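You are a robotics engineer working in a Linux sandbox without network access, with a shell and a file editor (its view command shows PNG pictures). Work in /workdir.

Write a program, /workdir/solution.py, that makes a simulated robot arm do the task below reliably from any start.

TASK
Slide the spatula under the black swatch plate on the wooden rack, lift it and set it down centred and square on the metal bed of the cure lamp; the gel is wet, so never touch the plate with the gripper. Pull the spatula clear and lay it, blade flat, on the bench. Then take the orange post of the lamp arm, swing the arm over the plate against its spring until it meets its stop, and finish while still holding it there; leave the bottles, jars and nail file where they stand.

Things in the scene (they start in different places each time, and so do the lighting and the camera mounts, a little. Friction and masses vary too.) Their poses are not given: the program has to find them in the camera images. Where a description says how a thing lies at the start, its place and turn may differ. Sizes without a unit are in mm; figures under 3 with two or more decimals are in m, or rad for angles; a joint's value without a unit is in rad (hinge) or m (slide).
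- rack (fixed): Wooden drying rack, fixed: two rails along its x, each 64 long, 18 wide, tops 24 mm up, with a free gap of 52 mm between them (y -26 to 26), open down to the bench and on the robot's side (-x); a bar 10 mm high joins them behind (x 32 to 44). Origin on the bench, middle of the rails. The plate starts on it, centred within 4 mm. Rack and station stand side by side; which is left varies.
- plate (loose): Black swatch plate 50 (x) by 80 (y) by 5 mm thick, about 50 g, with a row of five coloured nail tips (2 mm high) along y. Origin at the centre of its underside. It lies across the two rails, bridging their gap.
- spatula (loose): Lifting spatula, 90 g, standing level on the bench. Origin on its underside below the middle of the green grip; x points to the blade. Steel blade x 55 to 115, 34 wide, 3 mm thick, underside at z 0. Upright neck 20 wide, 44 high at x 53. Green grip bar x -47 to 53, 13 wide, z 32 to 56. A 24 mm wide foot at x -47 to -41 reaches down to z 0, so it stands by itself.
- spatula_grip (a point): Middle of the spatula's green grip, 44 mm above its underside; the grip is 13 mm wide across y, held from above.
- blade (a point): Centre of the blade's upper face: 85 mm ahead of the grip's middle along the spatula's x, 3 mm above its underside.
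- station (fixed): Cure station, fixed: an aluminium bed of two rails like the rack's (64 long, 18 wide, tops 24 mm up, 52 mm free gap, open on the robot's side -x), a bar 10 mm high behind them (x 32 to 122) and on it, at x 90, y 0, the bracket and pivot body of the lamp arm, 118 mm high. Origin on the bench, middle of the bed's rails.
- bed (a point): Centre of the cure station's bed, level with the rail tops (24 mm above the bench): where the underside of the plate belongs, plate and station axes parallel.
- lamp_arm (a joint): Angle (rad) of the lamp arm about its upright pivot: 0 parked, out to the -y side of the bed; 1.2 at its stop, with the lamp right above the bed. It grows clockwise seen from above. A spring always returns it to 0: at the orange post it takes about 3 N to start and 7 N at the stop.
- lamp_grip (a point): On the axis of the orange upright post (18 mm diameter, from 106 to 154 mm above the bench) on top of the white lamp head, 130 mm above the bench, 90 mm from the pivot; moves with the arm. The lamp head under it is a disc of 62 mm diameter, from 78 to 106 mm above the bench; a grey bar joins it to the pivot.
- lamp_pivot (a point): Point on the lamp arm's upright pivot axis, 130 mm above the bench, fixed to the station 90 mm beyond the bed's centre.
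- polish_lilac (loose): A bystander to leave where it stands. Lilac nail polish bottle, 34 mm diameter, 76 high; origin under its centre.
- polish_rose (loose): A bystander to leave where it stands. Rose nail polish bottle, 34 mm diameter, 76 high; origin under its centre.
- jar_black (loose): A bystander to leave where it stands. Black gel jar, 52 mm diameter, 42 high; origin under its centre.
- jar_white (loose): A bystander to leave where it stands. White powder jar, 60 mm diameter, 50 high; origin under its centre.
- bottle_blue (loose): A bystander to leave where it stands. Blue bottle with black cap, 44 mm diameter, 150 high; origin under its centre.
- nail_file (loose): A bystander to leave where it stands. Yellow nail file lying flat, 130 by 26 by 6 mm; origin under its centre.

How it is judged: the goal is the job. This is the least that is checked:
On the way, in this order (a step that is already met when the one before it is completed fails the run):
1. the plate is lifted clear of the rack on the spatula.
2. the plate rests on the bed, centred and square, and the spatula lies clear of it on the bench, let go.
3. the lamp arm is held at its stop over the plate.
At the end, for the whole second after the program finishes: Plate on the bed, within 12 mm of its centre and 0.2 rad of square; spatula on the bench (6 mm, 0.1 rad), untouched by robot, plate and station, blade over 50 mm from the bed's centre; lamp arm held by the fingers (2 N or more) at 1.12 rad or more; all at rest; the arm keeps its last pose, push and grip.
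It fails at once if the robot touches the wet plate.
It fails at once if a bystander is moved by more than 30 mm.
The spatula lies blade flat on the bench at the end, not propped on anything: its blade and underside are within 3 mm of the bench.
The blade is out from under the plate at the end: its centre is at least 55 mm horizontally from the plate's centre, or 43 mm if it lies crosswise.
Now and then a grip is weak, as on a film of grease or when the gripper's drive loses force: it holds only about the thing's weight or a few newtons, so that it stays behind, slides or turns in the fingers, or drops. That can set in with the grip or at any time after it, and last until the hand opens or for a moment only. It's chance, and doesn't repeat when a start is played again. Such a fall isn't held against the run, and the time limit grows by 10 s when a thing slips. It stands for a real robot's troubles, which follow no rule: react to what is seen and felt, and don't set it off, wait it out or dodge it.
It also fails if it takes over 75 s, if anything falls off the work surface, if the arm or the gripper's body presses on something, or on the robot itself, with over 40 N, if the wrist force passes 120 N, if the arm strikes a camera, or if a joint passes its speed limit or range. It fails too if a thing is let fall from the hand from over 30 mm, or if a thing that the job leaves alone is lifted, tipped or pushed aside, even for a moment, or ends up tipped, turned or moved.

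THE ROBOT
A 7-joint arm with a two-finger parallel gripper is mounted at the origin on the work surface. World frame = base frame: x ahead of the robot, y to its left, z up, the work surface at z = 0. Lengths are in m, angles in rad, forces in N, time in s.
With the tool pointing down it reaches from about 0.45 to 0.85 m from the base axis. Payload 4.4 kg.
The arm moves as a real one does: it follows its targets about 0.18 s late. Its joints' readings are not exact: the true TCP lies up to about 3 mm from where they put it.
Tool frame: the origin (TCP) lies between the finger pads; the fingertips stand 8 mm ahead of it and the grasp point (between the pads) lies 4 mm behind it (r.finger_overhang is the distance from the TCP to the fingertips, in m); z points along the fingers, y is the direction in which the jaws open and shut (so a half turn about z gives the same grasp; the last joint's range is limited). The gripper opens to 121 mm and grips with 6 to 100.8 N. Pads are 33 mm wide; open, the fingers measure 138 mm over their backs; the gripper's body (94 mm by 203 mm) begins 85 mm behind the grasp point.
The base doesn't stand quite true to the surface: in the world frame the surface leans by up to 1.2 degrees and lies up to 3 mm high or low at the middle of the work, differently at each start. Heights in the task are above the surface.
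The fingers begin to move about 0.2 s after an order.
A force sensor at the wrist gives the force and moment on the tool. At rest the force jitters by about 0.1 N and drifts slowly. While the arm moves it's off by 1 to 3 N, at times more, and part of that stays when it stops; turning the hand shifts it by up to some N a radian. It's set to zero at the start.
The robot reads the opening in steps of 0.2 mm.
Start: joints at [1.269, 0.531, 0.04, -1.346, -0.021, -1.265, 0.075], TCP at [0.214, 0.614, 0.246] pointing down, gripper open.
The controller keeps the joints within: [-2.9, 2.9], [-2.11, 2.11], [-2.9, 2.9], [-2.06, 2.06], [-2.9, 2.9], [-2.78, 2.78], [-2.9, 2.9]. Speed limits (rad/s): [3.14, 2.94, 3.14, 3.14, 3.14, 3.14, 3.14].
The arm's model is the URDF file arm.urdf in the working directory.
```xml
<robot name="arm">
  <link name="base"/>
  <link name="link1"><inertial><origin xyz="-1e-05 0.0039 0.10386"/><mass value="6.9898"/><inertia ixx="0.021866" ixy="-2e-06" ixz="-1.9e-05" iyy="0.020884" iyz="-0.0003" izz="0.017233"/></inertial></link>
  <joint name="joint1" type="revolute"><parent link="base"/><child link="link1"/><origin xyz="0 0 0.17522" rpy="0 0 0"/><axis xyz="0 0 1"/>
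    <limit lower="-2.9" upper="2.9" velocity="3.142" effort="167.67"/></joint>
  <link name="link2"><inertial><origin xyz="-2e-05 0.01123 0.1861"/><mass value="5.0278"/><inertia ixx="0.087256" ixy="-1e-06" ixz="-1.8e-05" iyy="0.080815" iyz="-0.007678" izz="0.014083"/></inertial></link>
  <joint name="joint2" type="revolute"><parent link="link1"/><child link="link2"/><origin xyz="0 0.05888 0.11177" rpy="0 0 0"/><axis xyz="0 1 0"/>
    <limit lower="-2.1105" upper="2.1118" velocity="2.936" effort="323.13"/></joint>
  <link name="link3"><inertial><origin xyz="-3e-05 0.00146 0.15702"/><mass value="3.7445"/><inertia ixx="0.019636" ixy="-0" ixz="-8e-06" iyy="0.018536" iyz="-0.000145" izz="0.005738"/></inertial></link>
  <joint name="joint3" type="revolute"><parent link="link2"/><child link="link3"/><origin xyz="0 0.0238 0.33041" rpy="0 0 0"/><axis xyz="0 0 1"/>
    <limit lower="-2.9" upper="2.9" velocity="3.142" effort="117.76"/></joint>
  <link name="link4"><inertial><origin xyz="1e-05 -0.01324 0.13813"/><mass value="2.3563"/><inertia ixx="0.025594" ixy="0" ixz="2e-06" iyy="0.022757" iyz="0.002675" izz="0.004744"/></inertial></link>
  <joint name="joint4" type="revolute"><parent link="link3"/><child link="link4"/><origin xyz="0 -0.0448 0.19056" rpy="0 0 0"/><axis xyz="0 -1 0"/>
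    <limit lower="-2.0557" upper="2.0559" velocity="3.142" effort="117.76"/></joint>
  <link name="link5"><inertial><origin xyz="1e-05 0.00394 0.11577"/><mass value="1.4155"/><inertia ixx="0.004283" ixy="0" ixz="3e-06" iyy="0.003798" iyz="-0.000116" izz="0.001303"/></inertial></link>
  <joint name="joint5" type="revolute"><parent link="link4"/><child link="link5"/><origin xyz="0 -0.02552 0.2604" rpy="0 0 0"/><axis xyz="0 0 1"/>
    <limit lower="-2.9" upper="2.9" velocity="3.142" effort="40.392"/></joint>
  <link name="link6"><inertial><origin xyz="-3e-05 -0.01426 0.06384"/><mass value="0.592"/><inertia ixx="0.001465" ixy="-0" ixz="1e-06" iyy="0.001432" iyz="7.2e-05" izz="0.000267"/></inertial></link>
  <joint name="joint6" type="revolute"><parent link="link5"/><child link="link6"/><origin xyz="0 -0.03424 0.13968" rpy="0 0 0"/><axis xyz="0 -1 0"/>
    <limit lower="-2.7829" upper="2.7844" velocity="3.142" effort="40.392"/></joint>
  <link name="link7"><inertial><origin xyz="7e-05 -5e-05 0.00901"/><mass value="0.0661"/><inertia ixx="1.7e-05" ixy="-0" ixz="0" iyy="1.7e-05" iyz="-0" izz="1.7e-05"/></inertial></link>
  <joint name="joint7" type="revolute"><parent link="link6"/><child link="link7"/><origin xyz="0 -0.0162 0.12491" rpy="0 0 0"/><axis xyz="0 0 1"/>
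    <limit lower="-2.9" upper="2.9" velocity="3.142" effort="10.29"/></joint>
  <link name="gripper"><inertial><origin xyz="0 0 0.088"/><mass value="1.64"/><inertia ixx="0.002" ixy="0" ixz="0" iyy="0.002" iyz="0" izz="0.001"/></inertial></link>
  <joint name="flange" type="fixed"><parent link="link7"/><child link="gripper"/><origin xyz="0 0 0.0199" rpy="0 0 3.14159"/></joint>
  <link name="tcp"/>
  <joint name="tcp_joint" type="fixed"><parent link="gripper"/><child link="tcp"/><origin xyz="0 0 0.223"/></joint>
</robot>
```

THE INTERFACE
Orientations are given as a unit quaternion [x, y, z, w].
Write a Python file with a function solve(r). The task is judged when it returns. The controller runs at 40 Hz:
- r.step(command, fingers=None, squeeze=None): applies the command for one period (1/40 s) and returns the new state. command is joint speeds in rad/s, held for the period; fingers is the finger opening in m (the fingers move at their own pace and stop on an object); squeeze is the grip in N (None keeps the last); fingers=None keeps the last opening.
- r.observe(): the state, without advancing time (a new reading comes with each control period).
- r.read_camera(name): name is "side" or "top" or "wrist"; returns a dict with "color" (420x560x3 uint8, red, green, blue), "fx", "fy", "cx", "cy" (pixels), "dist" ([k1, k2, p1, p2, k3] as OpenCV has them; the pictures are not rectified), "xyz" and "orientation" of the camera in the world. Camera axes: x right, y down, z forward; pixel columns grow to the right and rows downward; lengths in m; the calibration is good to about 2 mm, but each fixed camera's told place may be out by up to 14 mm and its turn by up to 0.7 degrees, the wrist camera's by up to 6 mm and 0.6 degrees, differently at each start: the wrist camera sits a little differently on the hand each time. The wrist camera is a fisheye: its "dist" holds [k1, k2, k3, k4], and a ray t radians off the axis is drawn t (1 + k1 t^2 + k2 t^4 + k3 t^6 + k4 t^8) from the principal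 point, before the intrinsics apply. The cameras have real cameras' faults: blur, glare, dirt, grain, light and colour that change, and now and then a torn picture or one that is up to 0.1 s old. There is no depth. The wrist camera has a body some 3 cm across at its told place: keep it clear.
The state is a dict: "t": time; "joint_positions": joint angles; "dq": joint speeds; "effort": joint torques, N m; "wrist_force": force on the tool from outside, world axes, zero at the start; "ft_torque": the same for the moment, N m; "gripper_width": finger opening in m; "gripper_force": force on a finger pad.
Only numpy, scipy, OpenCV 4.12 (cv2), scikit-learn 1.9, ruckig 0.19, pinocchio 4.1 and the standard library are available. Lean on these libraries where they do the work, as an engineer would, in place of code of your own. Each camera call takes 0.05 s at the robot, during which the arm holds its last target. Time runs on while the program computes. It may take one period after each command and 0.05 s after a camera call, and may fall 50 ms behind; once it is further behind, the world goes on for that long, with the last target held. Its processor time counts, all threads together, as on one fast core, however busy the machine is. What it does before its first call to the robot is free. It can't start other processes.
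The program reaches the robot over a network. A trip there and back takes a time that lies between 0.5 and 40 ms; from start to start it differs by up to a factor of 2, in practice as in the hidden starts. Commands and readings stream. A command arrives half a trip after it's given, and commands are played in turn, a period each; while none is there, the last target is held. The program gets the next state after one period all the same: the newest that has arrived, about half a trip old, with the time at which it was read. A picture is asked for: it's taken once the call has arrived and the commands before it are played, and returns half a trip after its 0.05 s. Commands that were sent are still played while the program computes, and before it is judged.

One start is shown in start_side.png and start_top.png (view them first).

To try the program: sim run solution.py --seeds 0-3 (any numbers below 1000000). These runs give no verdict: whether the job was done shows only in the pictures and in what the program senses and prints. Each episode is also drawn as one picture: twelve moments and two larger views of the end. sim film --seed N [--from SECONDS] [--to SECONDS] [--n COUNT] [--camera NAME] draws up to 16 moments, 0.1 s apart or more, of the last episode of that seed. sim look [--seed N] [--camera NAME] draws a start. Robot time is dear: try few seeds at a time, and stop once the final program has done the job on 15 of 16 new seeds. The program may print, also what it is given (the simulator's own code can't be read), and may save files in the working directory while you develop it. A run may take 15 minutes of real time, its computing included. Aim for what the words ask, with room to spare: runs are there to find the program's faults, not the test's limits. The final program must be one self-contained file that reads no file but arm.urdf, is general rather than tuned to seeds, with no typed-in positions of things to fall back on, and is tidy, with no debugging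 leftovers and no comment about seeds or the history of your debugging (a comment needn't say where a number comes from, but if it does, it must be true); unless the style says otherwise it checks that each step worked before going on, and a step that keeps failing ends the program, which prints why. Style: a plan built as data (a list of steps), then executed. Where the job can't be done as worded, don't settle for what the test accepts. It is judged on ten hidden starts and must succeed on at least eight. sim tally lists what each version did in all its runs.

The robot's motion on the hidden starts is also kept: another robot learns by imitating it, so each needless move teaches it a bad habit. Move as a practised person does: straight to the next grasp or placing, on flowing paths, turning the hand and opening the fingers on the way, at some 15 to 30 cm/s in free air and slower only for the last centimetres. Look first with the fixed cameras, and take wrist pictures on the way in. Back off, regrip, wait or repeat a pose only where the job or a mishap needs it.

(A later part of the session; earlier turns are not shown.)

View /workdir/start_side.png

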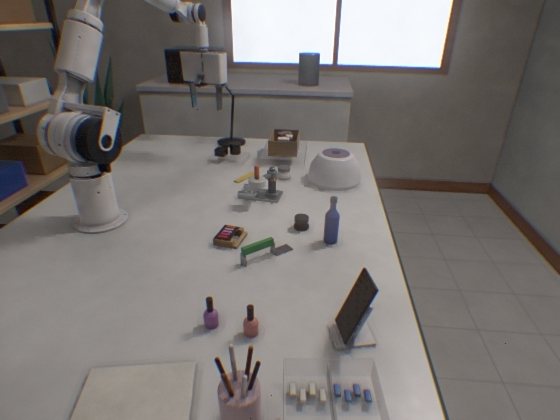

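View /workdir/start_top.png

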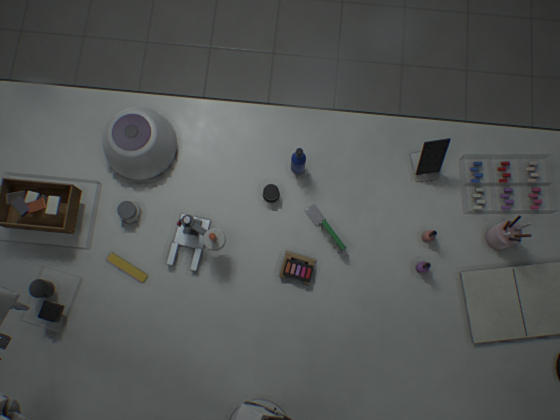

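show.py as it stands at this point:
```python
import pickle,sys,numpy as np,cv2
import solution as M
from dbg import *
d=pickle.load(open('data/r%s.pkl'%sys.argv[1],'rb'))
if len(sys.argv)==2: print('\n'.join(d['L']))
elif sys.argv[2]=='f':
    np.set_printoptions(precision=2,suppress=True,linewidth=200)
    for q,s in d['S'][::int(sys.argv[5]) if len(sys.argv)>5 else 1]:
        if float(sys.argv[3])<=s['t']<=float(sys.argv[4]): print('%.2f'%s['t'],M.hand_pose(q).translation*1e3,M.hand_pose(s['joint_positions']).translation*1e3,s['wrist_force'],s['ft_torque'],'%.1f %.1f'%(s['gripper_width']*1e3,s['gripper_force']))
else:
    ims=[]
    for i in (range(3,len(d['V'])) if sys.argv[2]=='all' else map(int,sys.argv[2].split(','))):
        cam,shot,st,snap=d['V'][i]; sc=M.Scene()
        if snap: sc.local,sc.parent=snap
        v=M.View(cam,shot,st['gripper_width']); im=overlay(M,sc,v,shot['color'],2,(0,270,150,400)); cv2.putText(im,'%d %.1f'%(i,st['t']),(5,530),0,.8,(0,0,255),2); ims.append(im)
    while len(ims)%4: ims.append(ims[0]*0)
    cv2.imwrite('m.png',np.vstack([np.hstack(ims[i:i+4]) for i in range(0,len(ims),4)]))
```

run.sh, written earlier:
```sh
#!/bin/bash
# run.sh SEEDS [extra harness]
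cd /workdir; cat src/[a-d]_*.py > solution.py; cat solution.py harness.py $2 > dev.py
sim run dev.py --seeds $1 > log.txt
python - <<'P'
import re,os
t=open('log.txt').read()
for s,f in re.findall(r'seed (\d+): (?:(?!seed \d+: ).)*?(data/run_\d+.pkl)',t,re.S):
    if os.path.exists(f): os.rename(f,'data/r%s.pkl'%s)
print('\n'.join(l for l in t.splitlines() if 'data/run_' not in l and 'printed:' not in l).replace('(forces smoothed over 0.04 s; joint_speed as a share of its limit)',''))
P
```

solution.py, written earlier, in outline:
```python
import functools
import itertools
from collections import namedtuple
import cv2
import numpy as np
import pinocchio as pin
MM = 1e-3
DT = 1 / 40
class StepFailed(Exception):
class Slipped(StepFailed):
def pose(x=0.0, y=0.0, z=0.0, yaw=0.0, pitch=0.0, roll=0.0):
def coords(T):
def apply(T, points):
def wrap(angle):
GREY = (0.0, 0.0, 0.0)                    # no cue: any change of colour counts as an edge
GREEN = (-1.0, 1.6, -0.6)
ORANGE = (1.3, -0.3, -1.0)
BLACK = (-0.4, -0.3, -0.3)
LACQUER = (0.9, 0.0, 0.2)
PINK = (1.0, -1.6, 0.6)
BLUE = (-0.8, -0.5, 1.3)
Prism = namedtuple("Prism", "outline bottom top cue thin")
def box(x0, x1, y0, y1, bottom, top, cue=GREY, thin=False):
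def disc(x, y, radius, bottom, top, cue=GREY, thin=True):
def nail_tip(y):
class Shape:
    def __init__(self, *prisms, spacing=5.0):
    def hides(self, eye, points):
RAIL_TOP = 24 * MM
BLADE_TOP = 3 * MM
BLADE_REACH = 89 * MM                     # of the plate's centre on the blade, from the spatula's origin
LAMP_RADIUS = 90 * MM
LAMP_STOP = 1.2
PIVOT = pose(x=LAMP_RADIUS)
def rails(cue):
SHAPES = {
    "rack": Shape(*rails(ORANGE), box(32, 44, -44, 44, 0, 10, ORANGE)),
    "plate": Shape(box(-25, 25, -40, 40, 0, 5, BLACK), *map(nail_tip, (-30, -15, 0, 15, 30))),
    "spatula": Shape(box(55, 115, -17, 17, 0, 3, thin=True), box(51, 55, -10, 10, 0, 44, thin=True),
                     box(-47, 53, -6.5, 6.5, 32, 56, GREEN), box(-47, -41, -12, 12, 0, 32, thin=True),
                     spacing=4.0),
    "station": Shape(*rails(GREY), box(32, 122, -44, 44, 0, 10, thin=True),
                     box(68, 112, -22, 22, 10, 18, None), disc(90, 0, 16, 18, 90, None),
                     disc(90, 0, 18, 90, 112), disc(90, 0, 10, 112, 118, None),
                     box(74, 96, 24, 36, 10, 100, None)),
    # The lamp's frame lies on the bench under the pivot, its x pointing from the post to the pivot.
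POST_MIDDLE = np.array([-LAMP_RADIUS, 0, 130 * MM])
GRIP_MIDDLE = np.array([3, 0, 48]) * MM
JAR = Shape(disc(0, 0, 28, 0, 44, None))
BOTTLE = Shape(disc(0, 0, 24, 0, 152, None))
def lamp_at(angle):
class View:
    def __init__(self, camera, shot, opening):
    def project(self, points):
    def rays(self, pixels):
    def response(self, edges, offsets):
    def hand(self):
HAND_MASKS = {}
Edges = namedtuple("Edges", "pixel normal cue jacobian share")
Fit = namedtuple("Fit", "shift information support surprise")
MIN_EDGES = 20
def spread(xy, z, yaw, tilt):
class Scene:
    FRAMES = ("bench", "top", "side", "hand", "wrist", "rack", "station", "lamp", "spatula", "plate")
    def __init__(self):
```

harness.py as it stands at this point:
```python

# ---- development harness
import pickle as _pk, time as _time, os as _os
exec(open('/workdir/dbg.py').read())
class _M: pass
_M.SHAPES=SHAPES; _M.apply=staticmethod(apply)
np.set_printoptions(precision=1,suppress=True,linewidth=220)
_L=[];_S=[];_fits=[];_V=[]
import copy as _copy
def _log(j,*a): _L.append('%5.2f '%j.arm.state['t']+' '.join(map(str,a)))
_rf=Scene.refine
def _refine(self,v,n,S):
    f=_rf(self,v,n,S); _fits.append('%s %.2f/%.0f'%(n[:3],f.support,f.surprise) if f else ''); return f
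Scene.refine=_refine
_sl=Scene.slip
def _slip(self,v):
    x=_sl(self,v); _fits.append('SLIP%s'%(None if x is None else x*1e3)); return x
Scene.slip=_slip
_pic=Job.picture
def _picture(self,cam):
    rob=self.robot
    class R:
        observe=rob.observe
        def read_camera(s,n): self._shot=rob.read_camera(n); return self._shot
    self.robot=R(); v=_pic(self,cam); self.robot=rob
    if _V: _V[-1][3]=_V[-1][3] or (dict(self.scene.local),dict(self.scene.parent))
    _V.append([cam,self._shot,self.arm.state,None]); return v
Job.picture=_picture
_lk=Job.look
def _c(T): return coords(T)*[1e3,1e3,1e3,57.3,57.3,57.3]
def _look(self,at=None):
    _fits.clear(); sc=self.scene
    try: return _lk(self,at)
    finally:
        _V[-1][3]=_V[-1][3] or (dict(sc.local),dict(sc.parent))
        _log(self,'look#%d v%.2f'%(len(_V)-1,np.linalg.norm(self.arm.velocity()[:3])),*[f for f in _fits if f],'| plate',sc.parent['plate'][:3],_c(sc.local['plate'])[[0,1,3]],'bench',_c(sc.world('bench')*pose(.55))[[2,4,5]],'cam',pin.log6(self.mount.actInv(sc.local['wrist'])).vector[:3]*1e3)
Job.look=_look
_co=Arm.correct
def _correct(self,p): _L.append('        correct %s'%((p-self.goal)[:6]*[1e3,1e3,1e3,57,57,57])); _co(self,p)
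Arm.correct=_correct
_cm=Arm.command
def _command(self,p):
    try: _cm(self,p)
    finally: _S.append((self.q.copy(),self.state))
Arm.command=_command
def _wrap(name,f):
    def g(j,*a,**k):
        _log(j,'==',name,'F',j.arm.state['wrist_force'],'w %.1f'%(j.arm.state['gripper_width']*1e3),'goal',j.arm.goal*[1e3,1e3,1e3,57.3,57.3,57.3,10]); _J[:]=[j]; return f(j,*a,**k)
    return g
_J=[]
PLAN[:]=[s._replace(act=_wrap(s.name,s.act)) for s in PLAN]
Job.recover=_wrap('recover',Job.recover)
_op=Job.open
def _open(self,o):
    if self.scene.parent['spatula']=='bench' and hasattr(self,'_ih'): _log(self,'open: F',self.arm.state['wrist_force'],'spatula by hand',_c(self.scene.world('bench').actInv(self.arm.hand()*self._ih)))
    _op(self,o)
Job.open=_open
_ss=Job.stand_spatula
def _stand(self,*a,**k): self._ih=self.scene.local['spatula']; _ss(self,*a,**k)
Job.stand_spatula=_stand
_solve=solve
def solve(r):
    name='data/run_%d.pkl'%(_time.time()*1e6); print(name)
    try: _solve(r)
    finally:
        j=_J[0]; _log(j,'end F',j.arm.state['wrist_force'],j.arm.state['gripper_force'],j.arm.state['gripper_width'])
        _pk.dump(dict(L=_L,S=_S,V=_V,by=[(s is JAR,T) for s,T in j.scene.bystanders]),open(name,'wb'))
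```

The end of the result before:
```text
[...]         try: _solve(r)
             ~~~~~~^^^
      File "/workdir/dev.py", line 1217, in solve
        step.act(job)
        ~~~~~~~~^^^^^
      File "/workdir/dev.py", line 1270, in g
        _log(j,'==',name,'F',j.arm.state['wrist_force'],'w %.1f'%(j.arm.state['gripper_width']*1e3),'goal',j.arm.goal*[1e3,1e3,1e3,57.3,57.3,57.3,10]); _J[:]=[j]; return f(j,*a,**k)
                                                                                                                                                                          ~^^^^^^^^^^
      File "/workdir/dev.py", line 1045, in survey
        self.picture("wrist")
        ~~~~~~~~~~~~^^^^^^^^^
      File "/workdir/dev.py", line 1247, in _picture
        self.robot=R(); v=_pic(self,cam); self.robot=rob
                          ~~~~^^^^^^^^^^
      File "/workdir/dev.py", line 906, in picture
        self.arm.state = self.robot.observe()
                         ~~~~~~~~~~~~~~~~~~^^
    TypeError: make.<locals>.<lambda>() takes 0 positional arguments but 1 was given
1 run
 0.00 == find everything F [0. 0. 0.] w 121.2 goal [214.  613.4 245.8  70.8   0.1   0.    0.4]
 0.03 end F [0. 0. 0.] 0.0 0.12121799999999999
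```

```bash
cd /workdir; sed -i 's/observe=rob.observe/observe=staticmethod(rob.observe)/' harness.py; wc -l src/*; ./run.sh 4; python show.py 4
```

```text
  153 src/a_head.py
  355 src/b_scene.py
  363 src/c_arm.py
  351 src/d_job.py
 1222 total
seed 4: ran (18.8 s, 0.26 s of it while the program computed)
  peaks : {'wrist_N': 22.9, 'joint_speed': 0.49}
    17.5 s: could not take the post: the hand met something
seed 4 drawn, picture: /workdir/pics/film_35_4.png
1 run
 0.00 == find everything F [0. 0. 0.] w 121.2 goal [214.  613.4 245.8  70.8   0.1   0.    0.4]
 0.20 == take the spatula F [ 0.1  0.  -0.1] w 121.2 goal [214.  613.4 245.8  70.8   0.1   0.    0.4]
 3.42 look#3 v0.14 pla 0.55/1 rac 0.55/1 sta 0.63/8 spa 0.56/3 | plate rac [ 0.6  1.2 -0.1] bench [-1.2  0.1  0.2] cam [ 0.8  1.8 -0.6]
        correct [ 6.7 -4.4 -0.7  1.  -0.   0.1]
 3.83 look#4 v0.05 pla 0.53/1 rac 0.54/1 sta 0.66/4 spa 0.44/1 | plate rac [ 0.5  1.4 -0. ] bench [-1.5  0.2  0.1] cam [ 0.8  2.1 -1. ]
        correct [ 0.1  0.1 -0.1  0.2 -0.  -0.1]
 5.11 == slide the blade under the plate F [0.3 1.3 4.2] w 12.7 goal [439.2  20.   40.1 -44.3  20.2  -0.1   0. ]
 5.72 look#5 v0.24 spa 0.46/1 SLIP[-0.9  0.  -2. ] pla 0.39/2 rac 0.34/2 sta 0.29/2 spa 0.45/1 | plate rac [ 0.6  2.6 -0.1] bench [-1.9  0.2  0. ] cam [ 1.3  3.1 -1.3]
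 6.11 look#6 v0.16 spa 0.50/1 SLIP[-1.6  0.  -1.9] pla 0.32/1 rac 0.41/1 lam 0.34/1 sta 0.29/5 spa 0.50/1 | plate rac [ 0.6  2.6 -0.1] bench [-2.2  0.2  0.1] cam [ 1.   4.1 -1.5]
        correct [ 2.3  3.   0.1 -0.2  0.   0. ]
 6.29 look#7 v0.06 spa 0.52/3 SLIP[ 1.  -0.  -1.3] pla 0.57/7 rac 0.48/3 lam 0.38/2 sta 0.54/7 spa 0.49/2 | plate rac [ 0.5  2.3 -0.3] bench [-2.1 -0.1  0. ] cam [ 1.   1.  -3.5]
        correct [-1.3 -4.  -0.  -0.1 -0.  -0. ]
 6.66 look#8 v0.00 spa 0.57/2 SLIP[ 0.5 -0.  -1.8] pla 0.73/2 rac 0.48/3 sta 0.52/5 spa 0.56/2 | plate rac [ 0.5  2.6 -0.3] bench [-2.2 -0.1  0. ] cam [ 1.   0.4 -4.2]
        correct [-0.3 -0.8  0.   0.  -0.   0. ]
 7.61 == lift the plate F [ 0.6  1.1 -0.4] w 12.7 goal [531.3 139.7  50.2  -9.4  20.1   0.1   0. ]
 8.65 look#9 v0.02 pla 0.77/4 SLIP[ 1.1 -0.   4.4] pla 0.74/4 rac 0.56/1 lam 0.26/1 sta 0.55/3 spa 0.47/2 | plate spa [88.1 -1.3 -0.1] bench [-2.2 -0.2  0. ] cam [ 1.  -0.2 -4.6]
 8.65 == carry it to the bed F [ 0.4  0.8 -1.1] w 12.7 goal [531.2 139.7  79.2  -9.4  20.1   0.1   0. ]
10.26 look#10 v0.20 pla 0.75/3 SLIP[1.2 0.  3.3] pla 0.71/3 rac 0.44/3 lam 0.30/6 sta 0.35/6 spa 0.57/2 | plate spa [88.  -1.6 -0.5] bench [-2.2 -0.2 -0. ] cam [ 0.9 -0.6 -4.9]
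        correct [-0.3 -1.1  0.1  0.3  0.   0. ]
10.82 look#11 v0.06 pla 0.75/3 SLIP[0.5 0.  0.9] pla 0.74/2 rac 0.47/8 lam 0.44/7 sta 0.49/5 spa 0.56/3 | plate spa [88.  -1.6 -0.7] bench [-2.3 -0.2 -0.1] cam [ 0.7 -0.9 -5.1]
        correct [-0.1 -0.9  0.3 -0.   0.1 -0. ]
10.82 == set it down F [ 0.2 -0.1 -1.6] w 12.7 goal [ 514.4 -191.3   79.8   -6.7   20.2    0.1    0. ]
11.77 == lay the spatula down F [ 0.4  0.9 -1.1] w 12.7 goal [ 514.4 -191.3   52.8   -6.7   20.2    0.1    0. ]
12.80 look#13 v0.03 spa 0.50/3 SLIP[-6.4 -0.   5. ] spa 0.51/1 SLIP[ 0.7 -0.   0.9] pla 0.74/0 rac 0.39/8 lam 0.44/4 sta 0.35/11 spa 0.51/1 | plate sta [1.9 0.1 0. ] bench [-2.2 -0.1 -0.1] cam [ 0.7 -1.  -5.1]
13.72 open: F [1.1 1.1 3.6] spatula by hand [ 434.2 -181.9   -0.1   -7.5   -0.1   -0. ]
14.07 == take the post F [0.4 1.  0.2] w 29.3 goal [ 449.4 -183.9   41.6   -7.5   20.1   -0.    -0. ]
16.16 look#14 v0.07 pla 0.70/3 rac 0.61/5 lam 0.50/4 sta 0.54/4 spa 0.65/1 | plate sta [ 2.1 -0.4 -0.1] bench [-1.8 -0.  -0.2] cam [ 0.5  1.  -4.1]
        correct [-2.2  1.2  0.7  0.1  0.1 -0. ]
16.24 look#15 v0.04 pla 0.73/1 rac 0.62/3 lam 0.54/4 sta 0.56/3 spa 0.70/1 | plate sta [ 2.2 -0.6 -0.1] bench [-1.9 -0.  -0.2] cam [ 0.5  1.3 -3.9]
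        correct [-0.3 -0.  -0.2  0.1  0.   0. ]
17.49 end F [-14.   10.   12.8] 22.719645695551662 0.017478999999999998
```

```bash
cd /workdir; python show.py 4 f 4.4 5.5 2; python show.py 4 f 13.0 14.2 2;  python show.py 4 f 16.6 17.6; python show.py 4 all
```

View /workdir/m.png

```text
4.43 [442.44  16.9   52.24] [447.31  12.8   68.39] [0.97 0.69 0.36] [-0.41 -0.44 -0.02] 40.0 0.0
4.48 [441.43  17.89  48.39] [446.04  13.95  63.92] [ 0.63  1.23 -0.16] [-0.41 -0.43 -0.02] 40.0 0.0
4.53 [440.6   18.69  45.25] [444.8   15.1   59.49] [ 0.94  1.3  -0.19] [-0.4  -0.45 -0.03] 40.0 0.0
4.58 [439.98  19.29  42.9 ] [443.61  16.18  55.27] [ 0.66  1.64 -0.38] [-0.39 -0.43 -0.03] 40.0 0.0
4.63 [439.57  19.69  41.35] [442.53  17.16  51.45] [ 1.03  1.28 -0.06] [-0.4  -0.44 -0.01] 40.0 0.0
4.68 [439.35  19.9   40.51] [441.62  17.99  48.21] [ 0.88  1.03 -0.46] [-0.4  -0.44 -0.01] 40.0 0.0
4.73 [439.26  19.99  40.18] [440.91  18.64  45.63] [ 0.89  1.1  -0.16] [-0.4  -0.43 -0.02] 40.0 0.0
4.78 [439.25  20.    40.14] [440.44  19.12  43.74] [0.58 0.97 0.3 ] [-0.41 -0.44 -0.01] 40.0 0.0
4.83 [439.25  20.    40.14] [440.17  19.44  42.48] [0.86 1.25 0.2 ] [-0.4  -0.42 -0.01] 40.0 0.0
4.88 [439.25  20.    40.14] [440.07  19.63  41.73] [0.66 1.2  0.1 ] [-0.4  -0.43 -0.01] 40.0 0.0
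4.93 [439.25  20.    40.14] [440.07  19.72  41.33] [0.71 1.21 0.24] [-0.39 -0.43 -0.02] 37.2 0.0
4.98 [439.25  20.    40.14] [440.11  19.77  41.12] [0.65 1.17 0.24] [-0.4  -0.43 -0.02] 31.1 0.0
5.03 [439.25  20.    40.14] [440.14  19.8   41.01] [0.7  1.2  0.25] [-0.4  -0.44 -0.02] 23.4 0.0
5.08 [439.25  20.    40.14] [440.12  19.8   40.94] [0.1  0.63 0.24] [-0.46 -0.37  0.  ] 15.4 0.0
5.13 [439.25  20.    40.14] [440.09  19.82  40.93] [0.87 1.27 5.03] [-0.18 -0.13 -0.02] 12.7 70.0
5.18 [439.25  20.02  40.96] [440.09  19.83  40.94] [0.64 0.9  4.11] [-0.3  -0.16 -0.  ] 12.7 70.0
5.23 [439.34  20.47  43.67] [440.09  19.83  40.93] [0.74 0.85 4.22] [-0.3  -0.16  0.  ] 12.7 70.0
5.28 [439.68  22.12  48.75] [440.1   19.85  40.95] [0.62 0.38 1.36] [-0.52 -0.32  0.01] 12.7 70.0
5.33 [440.4   25.59  55.73] [439.77  20.23  41.56] [ 1.02  0.55 -1.92] [-0.53 -0.56 -0.02] 12.7 70.0
5.38 [441.57  31.28  63.43] [438.94  21.09  43.8 ] [-0.22  0.47 -2.33] [-0.57 -0.49  0.01] 12.7 70.0
5.43 [443.23  39.35  70.4 ] [438.86  22.74  47.93] [-0.47  0.05 -2.54] [-0.6  -0.46  0.03] 12.7 70.0
5.48 [445.35  49.64  75.45] [439.82  25.72  53.62] [ 0.32 -0.84 -1.93] [-0.61 -0.47  0.04] 12.7 70.0
13.00 [ 448.88 -183.47   47.64] [ 450.82 -183.97   50.75] [ 0.23  0.98 -0.43] [-0.08 -0.64 -0.01] 12.7 70.0
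13.05 [ 448.89 -183.46   46.23] [ 450.39 -183.9    50.28] [-0.    0.99 -0.58] [-0.08 -0.65 -0.02] 12.7 70.0
13.10 [ 448.89 -183.46   45.21] [ 450.24 -183.9    49.74] [ 0.19  1.08 -0.54] [-0.09 -0.65 -0.02] 12.7 70.0
13.15 [ 448.9  -183.45   44.74] [ 450.16 -183.94   48.92] [ 0.29  0.89 -0.61] [-0.08 -0.66 -0.02] 12.7 70.0
13.20 [ 448.9  -183.45   44.61] [ 450.02 -183.95   47.91] [ 0.45  1.12 -0.64] [-0.08 -0.67 -0.02] 12.7 70.0
13.25 [ 448.9  -183.45   44.46] [ 449.81 -183.92   46.92] [ 0.28  1.12 -0.7 ] [-0.09 -0.66 -0.02] 12.7 70.0
13.30 [ 448.9  -183.45   44.2 ] [ 449.61 -183.89   46.15] [ 0.23  1.13 -0.61] [-0.07 -0.66 -0.02] 12.7 70.0
13.35 [ 448.9  -183.45   43.8 ] [ 449.49 -183.88   45.6 ] [ 0.04  1.07 -0.57] [-0.08 -0.67 -0.02] 12.7 70.0
13.40 [ 448.9  -183.45   43.26] [ 449.46 -183.88   45.19] [ 0.2   1.02 -0.62] [-0.08 -0.68 -0.01] 12.7 70.0
13.45 [ 448.9  -183.45   42.61] [ 449.47 -183.89   44.83] [ 0.39  1.02 -0.46] [-0.09 -0.67 -0.02] 12.7 70.0
13.50 [ 448.9  -183.45   41.86] [ 449.49 -183.91   44.44] [ 0.14  0.99 -0.67] [-0.08 -0.66 -0.01] 12.7 70.0
13.55 [ 448.9  -183.45   41.07] [ 449.51 -183.91   43.95] [ 0.29  0.92 -0.57] [-0.08 -0.66 -0.01] 12.7 70.0
13.60 [ 448.9  -183.45   40.27] [ 449.5  -183.91   43.36] [ 0.16  1.01 -0.59] [-0.08 -0.67 -0.01] 12.7 70.0
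13.65 [ 448.9  -183.45   39.47] [ 449.48 -183.91   42.68] [ 0.2   1.08 -0.62] [-0.09 -0.66 -0.02] 12.7 70.0
13.70 [ 448.9  -183.45   38.67] [ 449.45 -183.9    41.93] [ 0.17  1.22 -0.61] [-0.08 -0.67 -0.02] 12.7 70.0
13.75 [ 448.91 -183.47   38.38] [ 449.32 -183.95   41.37] [ 2.69  1.11 11.11] [ 0.18  0.33 -0.07] 12.7 70.0
13.80 [ 449.16 -183.68   39.93] [ 449.29 -184.01   41.33] [ 3.63  3.76 24.03] [ 1.04  1.1  -0.31] 12.7 70.0
13.85 [ 449.41 -183.89   41.48] [ 449.29 -184.02   41.33] [ 3.2   3.86 23.41] [ 1.05  1.14 -0.31] 12.7 70.0
13.90 [ 449.42 -183.9    41.57] [ 449.29 -184.01   41.34] [ 2.76  3.68 20.35] [ 0.97  1.   -0.29] 12.7 70.0
13.95 [ 449.42 -183.9    41.57] [ 449.37 -184.07   41.29] [ 0.85 -0.03 -0.29] [-0.2  -0.69  0.01] 13.4 0.0
14.00 [ 449.42 -183.9    41.57] [ 449.74 -184.12   41.13] [1.05 1.34 0.47] [-0.05 -0.65 -0.03] 18.4 0.0
14.05 [ 449.42 -183.9    41.57] [ 449.74 -184.14   41.13] [0.6  1.14 0.39] [-0.05 -0.6  -0.03] 25.4 0.0
14.10 [ 449.42 -183.9    41.57] [ 449.73 -184.15   41.13] [0.25 0.92 0.4 ] [-0.08 -0.57 -0.  ] 33.1 0.0
14.15 [ 449.42 -183.9    42.04] [ 449.72 -184.16   41.13] [0.28 0.76 0.39] [-0.1  -0.57 -0.01] 37.7 0.0
14.20 [ 449.42 -183.9    43.71] [ 449.75 -184.16   41.17] [0.19 0.72 0.28] [-0.07 -0.58 -0.01] 39.3 0.0
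16.62 [ 629.47 -291.35  156.7 ] [ 631.6  -292.01  169.75] [ 0.3  -0.28  0.32] [0. 0. 0.] 49.9 0.0
16.64 [ 629.47 -291.35  154.32] [ 631.35 -291.91  168.49] [ 0.27 -0.41  0.54] [ 0.01  0.01 -0.01] 49.9 0.0
16.67 [ 629.47 -291.36  151.86] [ 631.13 -291.83  167.04] [ 0.07 -0.09  0.63] [ 0.    0.01 -0.01] 49.9 0.0
16.69 [ 629.47 -291.36  149.37] [ 630.95 -291.76  165.4 ] [ 0.12 -0.17  0.7 ] [0.01 0.01 0.  ] 49.9 0.0
16.72 [ 629.47 -291.37  146.87] [ 630.79 -291.69  163.59] [0.01 0.04 0.15] [-0.01  0.01 -0.  ] 49.9 0.0
16.74 [ 629.47 -291.37  144.42] [ 630.66 -291.64  161.62] [0.02 0.02 0.34] [-0.    0.01  0.01] 49.9 0.0
16.77 [ 629.47 -291.37  142.04] [ 630.54 -291.59  159.5 ] [0.26 0.17 0.49] [-0.    0.01  0.  ] 49.9 0.0
16.79 [ 629.47 -291.38  139.76] [ 630.43 -291.55  157.26] [-0.3   0.07  0.63] [-0.   -0.    0.01] 49.9 0.0
16.82 [ 629.47 -291.38  137.63] [ 630.34 -291.51  154.94] [-0.29  0.18  0.81] [ 0.    0.01 -0.01] 49.9 0.0
16.84 [ 629.47 -291.39  135.66] [ 630.25 -291.47  152.55] [-0.65  0.35  0.41] [0. 0. 0.] 49.9 0.0
16.87 [ 629.47 -291.39  133.89] [ 630.16 -291.43  150.15] [-0.18  0.48  0.14] [-0.01  0.01 -0.  ] 49.9 0.0
16.89 [ 629.47 -291.39  132.31] [ 630.07 -291.4   147.75] [-0.22  0.23  0.13] [-0.01  0.01  0.  ] 49.9 0.0
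16.92 [ 629.47 -291.39  130.95] [ 629.99 -291.37  145.4 ] [ 0.15 -0.02  0.07] [ 0.  0. -0.] 49.9 0.0
16.94 [ 629.47 -291.4   129.81] [ 629.92 -291.34  143.14] [-0.04  0.5   0.21] [-0.  0. -0.] 49.9 0.0
16.97 [ 629.47 -291.4   128.89] [ 629.86 -291.31  141.  ] [-0.21  0.12 -0.03] [-0.  0. -0.] 49.9 0.0
16.99 [ 629.47 -291.4   128.16] [ 629.8  -291.3   138.99] [-0.12  0.19 -0.22] [ 0.    0.01 -0.01] 49.9 0.0
17.02 [ 629.47 -291.4   127.63] [ 629.75 -291.31  137.14] [ 0.44  0.11 -0.28] [-0. -0. -0.] 49.9 0.0
17.04 [ 629.47 -291.4   127.26] [ 629.71 -291.32  135.47] [ 0.22  0.47 -0.  ] [-0.  0. -0.] 49.9 0.0
17.07 [ 629.47 -291.4   127.03] [ 629.67 -291.34  133.99] [ 0.13  0.28 -0.24] [ 0.  0. -0.] 49.9 0.0
17.09 [ 629.47 -291.4   126.92] [ 629.66 -291.36  132.71] [ 0.03  0.25 -0.4 ] [ 0.01  0.   -0.01] 49.9 0.0
17.12 [ 629.47 -291.4   126.87] [ 629.67 -291.37  131.62] [-0.53 -0.01 -0.35] [-0.01 -0.   -0.  ] 49.9 0.0
17.14 [ 629.47 -291.4   126.87] [ 629.68 -291.39  130.72] [-0.18  0.18 -0.36] [0. 0. 0.] 49.9 0.0
17.17 [ 629.47 -291.4   126.87] [ 629.69 -291.41  130.  ] [-0.23  0.29 -0.18] [-0.  0. -0.] 49.9 0.0
17.19 [ 629.47 -291.4   126.87] [ 629.72 -291.45  129.45] [-0.09  0.14 -0.11] [-0.01 -0.   -0.01] 49.9 0.0
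17.22 [ 629.47 -291.4   126.87] [ 629.74 -291.51  129.03] [-0.11  0.01 -0.03] [-0.01  0.   -0.  ] 49.9 0.0
17.24 [ 629.47 -291.4   126.87] [ 629.78 -291.57  128.74] [ 0.07 -0.02  0.  ] [ 0. -0.  0.] 49.9 0.0
17.27 [ 629.47 -291.4   126.87] [ 629.83 -291.62  128.53] [-0.17 -0.11 -0.08] [-0.    0.   -0.01] 49.5 0.0
17.29 [ 629.47 -291.4   126.87] [ 629.86 -291.67  128.4 ] [-0.14  0.    0.07] [ 0.   -0.   -0.01] 47.2 0.0
17.32 [ 629.47 -291.4   126.87] [ 629.9  -291.71  128.31] [-0.14  0.12  0.24] [-0.    0.   -0.01] 44.5 0.0
17.34 [ 629.47 -291.4   126.87] [ 629.94 -291.74  128.25] [-0.12  0.14  0.13] [-0.01  0.    0.  ] 41.1 0.0
17.37 [ 629.47 -291.4   126.87] [ 629.97 -291.76  128.21] [-0.1   0.09  0.13] [0.01 0.   0.  ] 37.2 0.0
17.39 [ 629.47 -291.4   126.87] [ 629.99 -291.78  128.19] [-0.05  0.15  0.22] [-0. -0.  0.] 33.4 0.0
17.42 [ 629.47 -291.4   126.87] [ 630.   -291.79  128.16] [-0.01  0.02  0.16] [-0.01  0.   -0.01] 29.5 0.0
17.44 [ 629.47 -291.4   126.87] [ 630.01 -291.8   128.13] [-0.06  0.14  0.14] [-0.   -0.01  0.  ] 25.4 0.0
17.47 [ 629.47 -291.4   126.87] [ 630.   -291.79  128.1 ] [ 0.9  -0.28  0.14] [0.12 0.19 0.01] 21.3 1.3
17.49 [ 629.47 -291.4   126.87] [ 628.8  -291.25  127.91] [-13.97  10.    12.76] [ 2.03  2.73 -0.04] 17.5 22.7
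```

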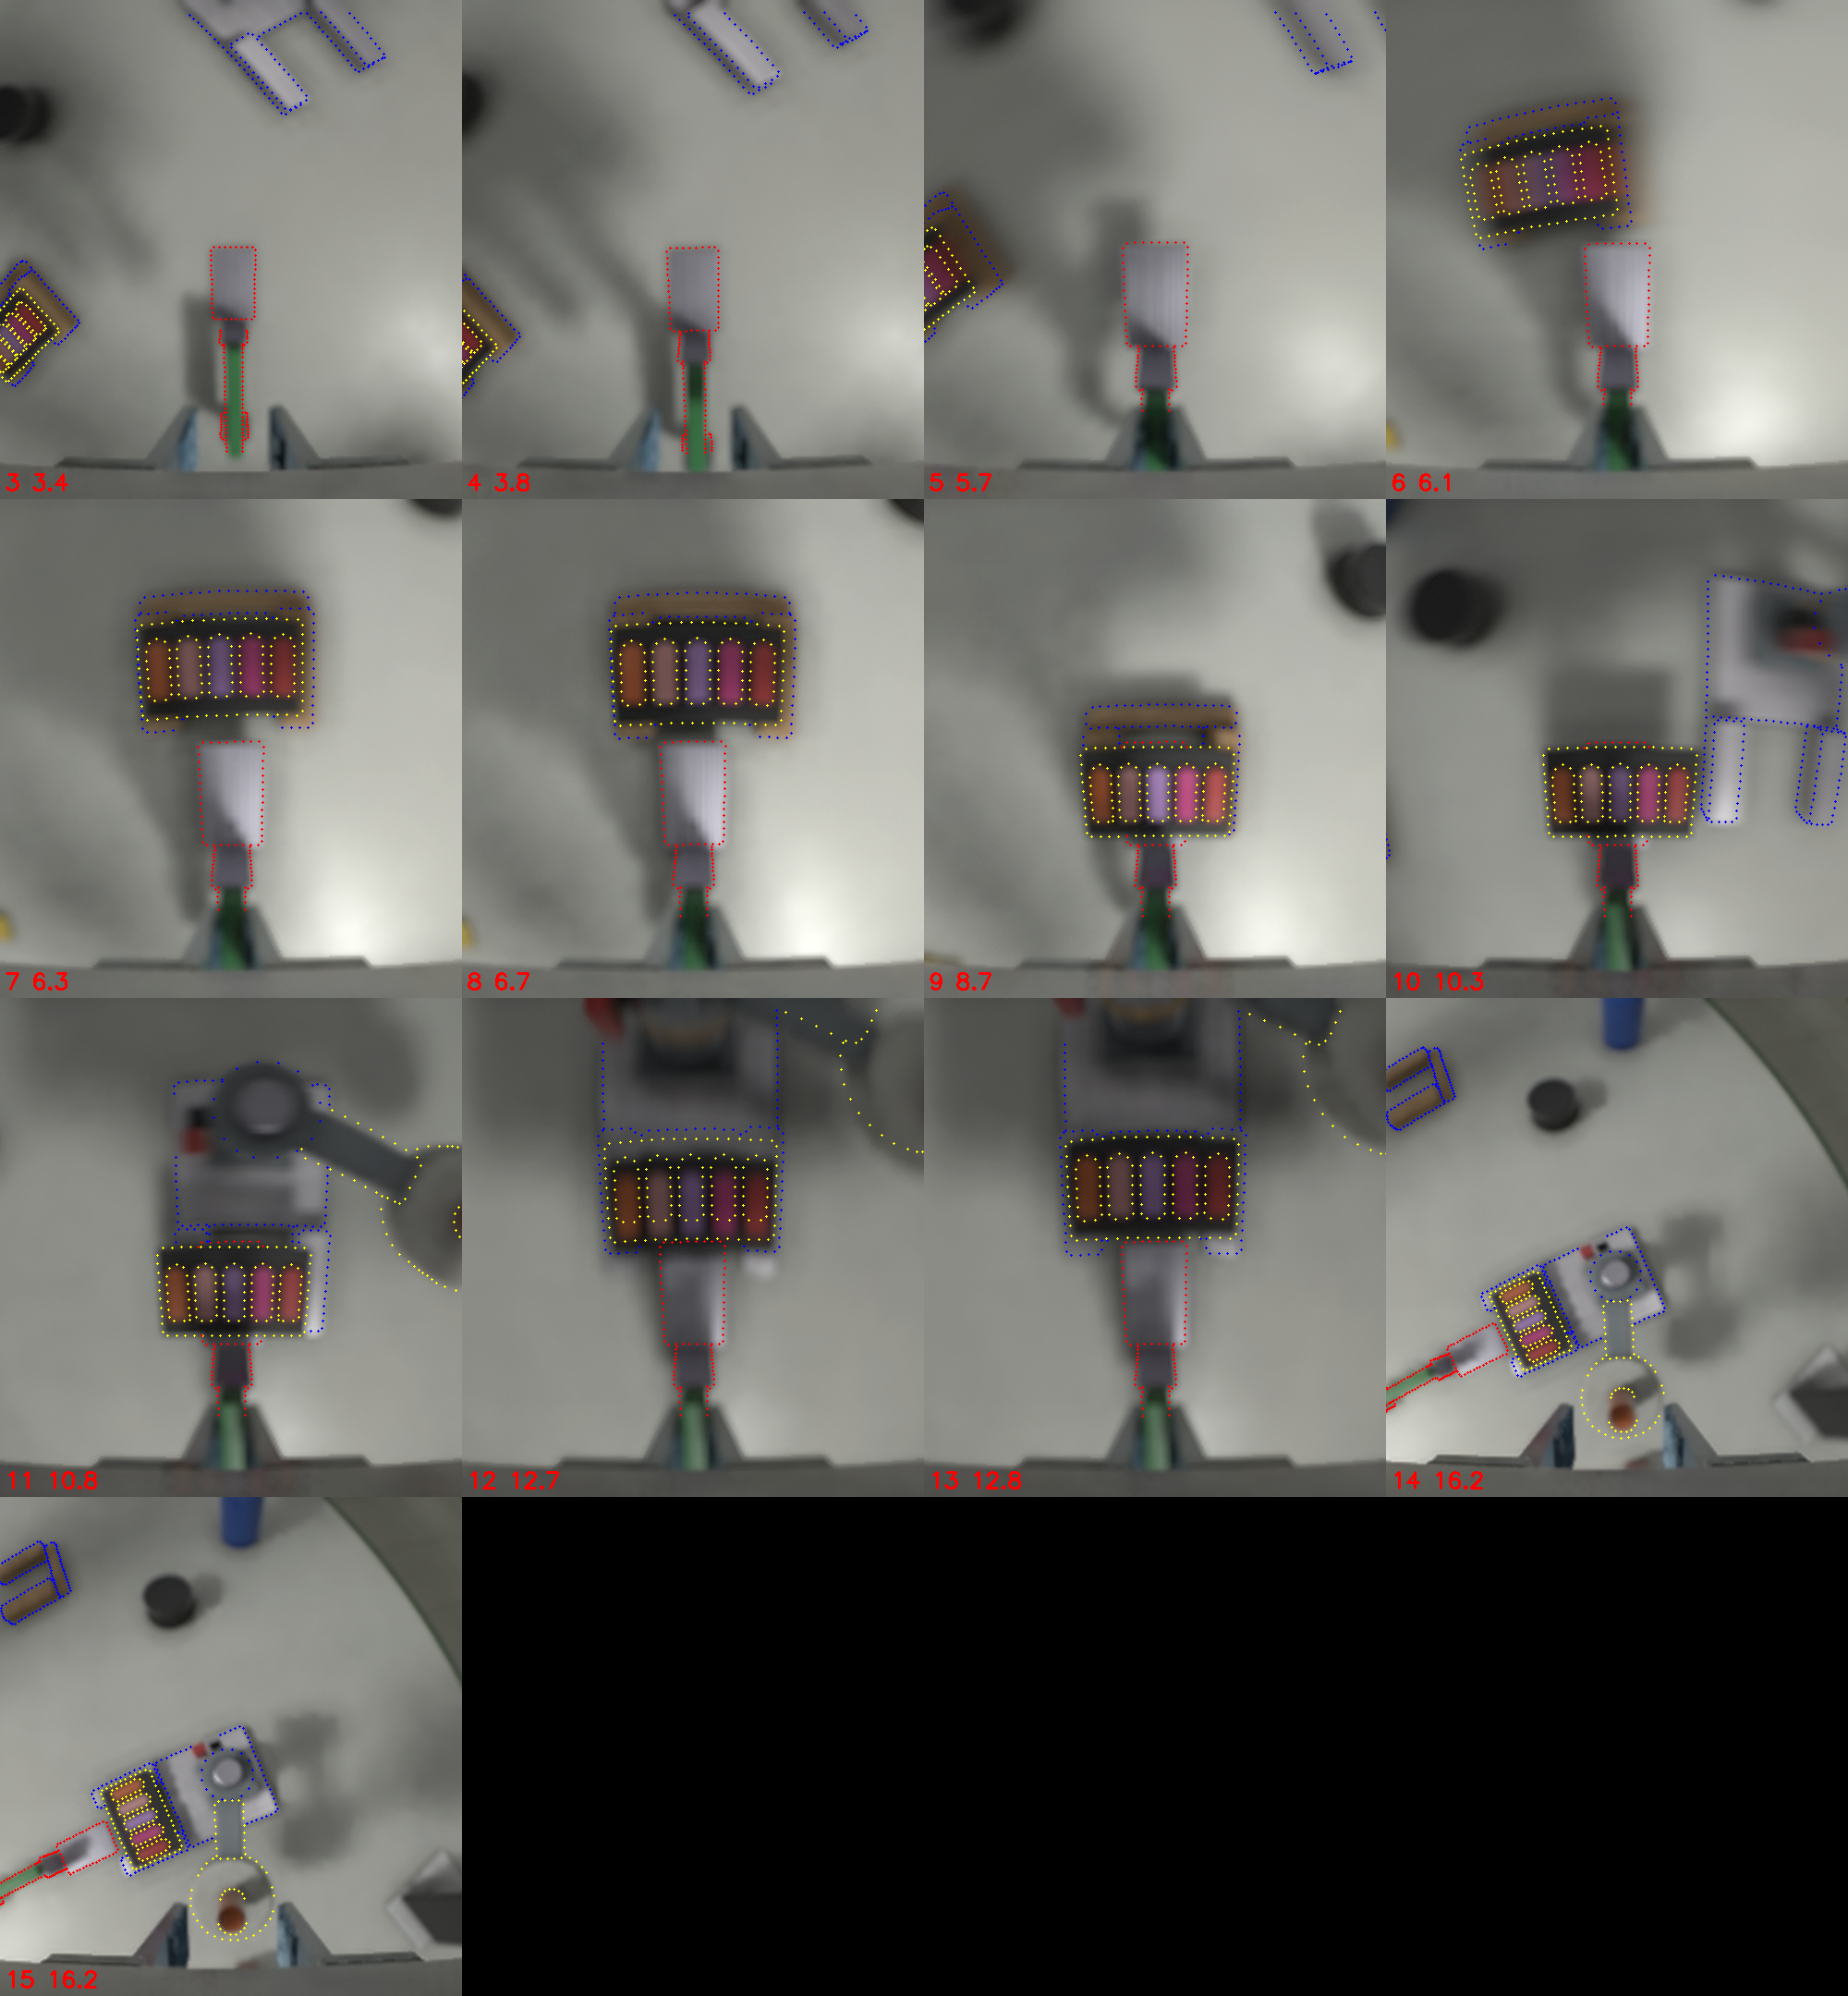

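```bash
cd /workdir; python - <<'E'
import solution as M,numpy as np,pickle
d=pickle.load(open('data/r4.pkl','rb')); cam,shot,st,snap=d['V'][15]
sc=M.Scene(); sc.local,sc.parent=snap; v=M.View(cam,shot,st['gripper_width'])
sh=M.SHAPES['lamp']; T=sc.between('wrist','lamp'); eye=T.inverse().translation
i=np.flatnonzero(sh.point[:,2]>.1535); print(len(i),sh.hides(eye,sh.point[i]))
for o,b in {**M.SHAPES,'hand':v.hand()}.items():
    B=sc.between(o,'lamp'); print(o,b.hides(M.apply(B,eye),M.apply(B,sh.point[i])).sum())
print(sh.planes[18:36].round(3), sh.first_plane)
e=sc.edges(v,'lamp'); print(e.pixel[e.cue.any(1)].round(0))
E
```

```text
16 [False False False False False False False False False False False False
 False False False False]
rack 0
plate 0
spatula 0
station 0
lamp 0
hand 0
[[ 0.981  0.195 -0.    -0.079]
 [ 0.831  0.556 -0.    -0.066]
 [ 0.556  0.831 -0.    -0.041]
 [ 0.195  0.981 -0.    -0.009]
 [-0.195  0.981  0.     0.026]
 [-0.556  0.831  0.     0.059]
 [-0.831  0.556  0.     0.084]
 [-0.981  0.195  0.     0.097]
 [-0.981 -0.195  0.     0.097]
 [-0.831 -0.556  0.     0.084]
 [-0.556 -0.831  0.     0.059]
 [-0.195 -0.981  0.     0.026]
 [ 0.195 -0.981  0.    -0.009]
 [ 0.556 -0.831  0.    -0.041]
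 [ 0.831 -0.556  0.    -0.066]
 [ 0.981 -0.195  0.    -0.079]
 [ 0.     0.     1.     0.154]
 [-0.    -0.    -1.    -0.106]] [0, 18, 36]
[[274. 212.]
 [271. 213.]
 [270. 215.]
 [269. 217.]
 [268. 231.]
 [269. 233.]
 [271. 235.]
 [274. 236.]
 [277. 236.]
 [280. 235.]
 [282. 233.]
 [283. 230.]
 [282. 217.]
 [281. 214.]
 [279. 213.]
 [276. 212.]]
```

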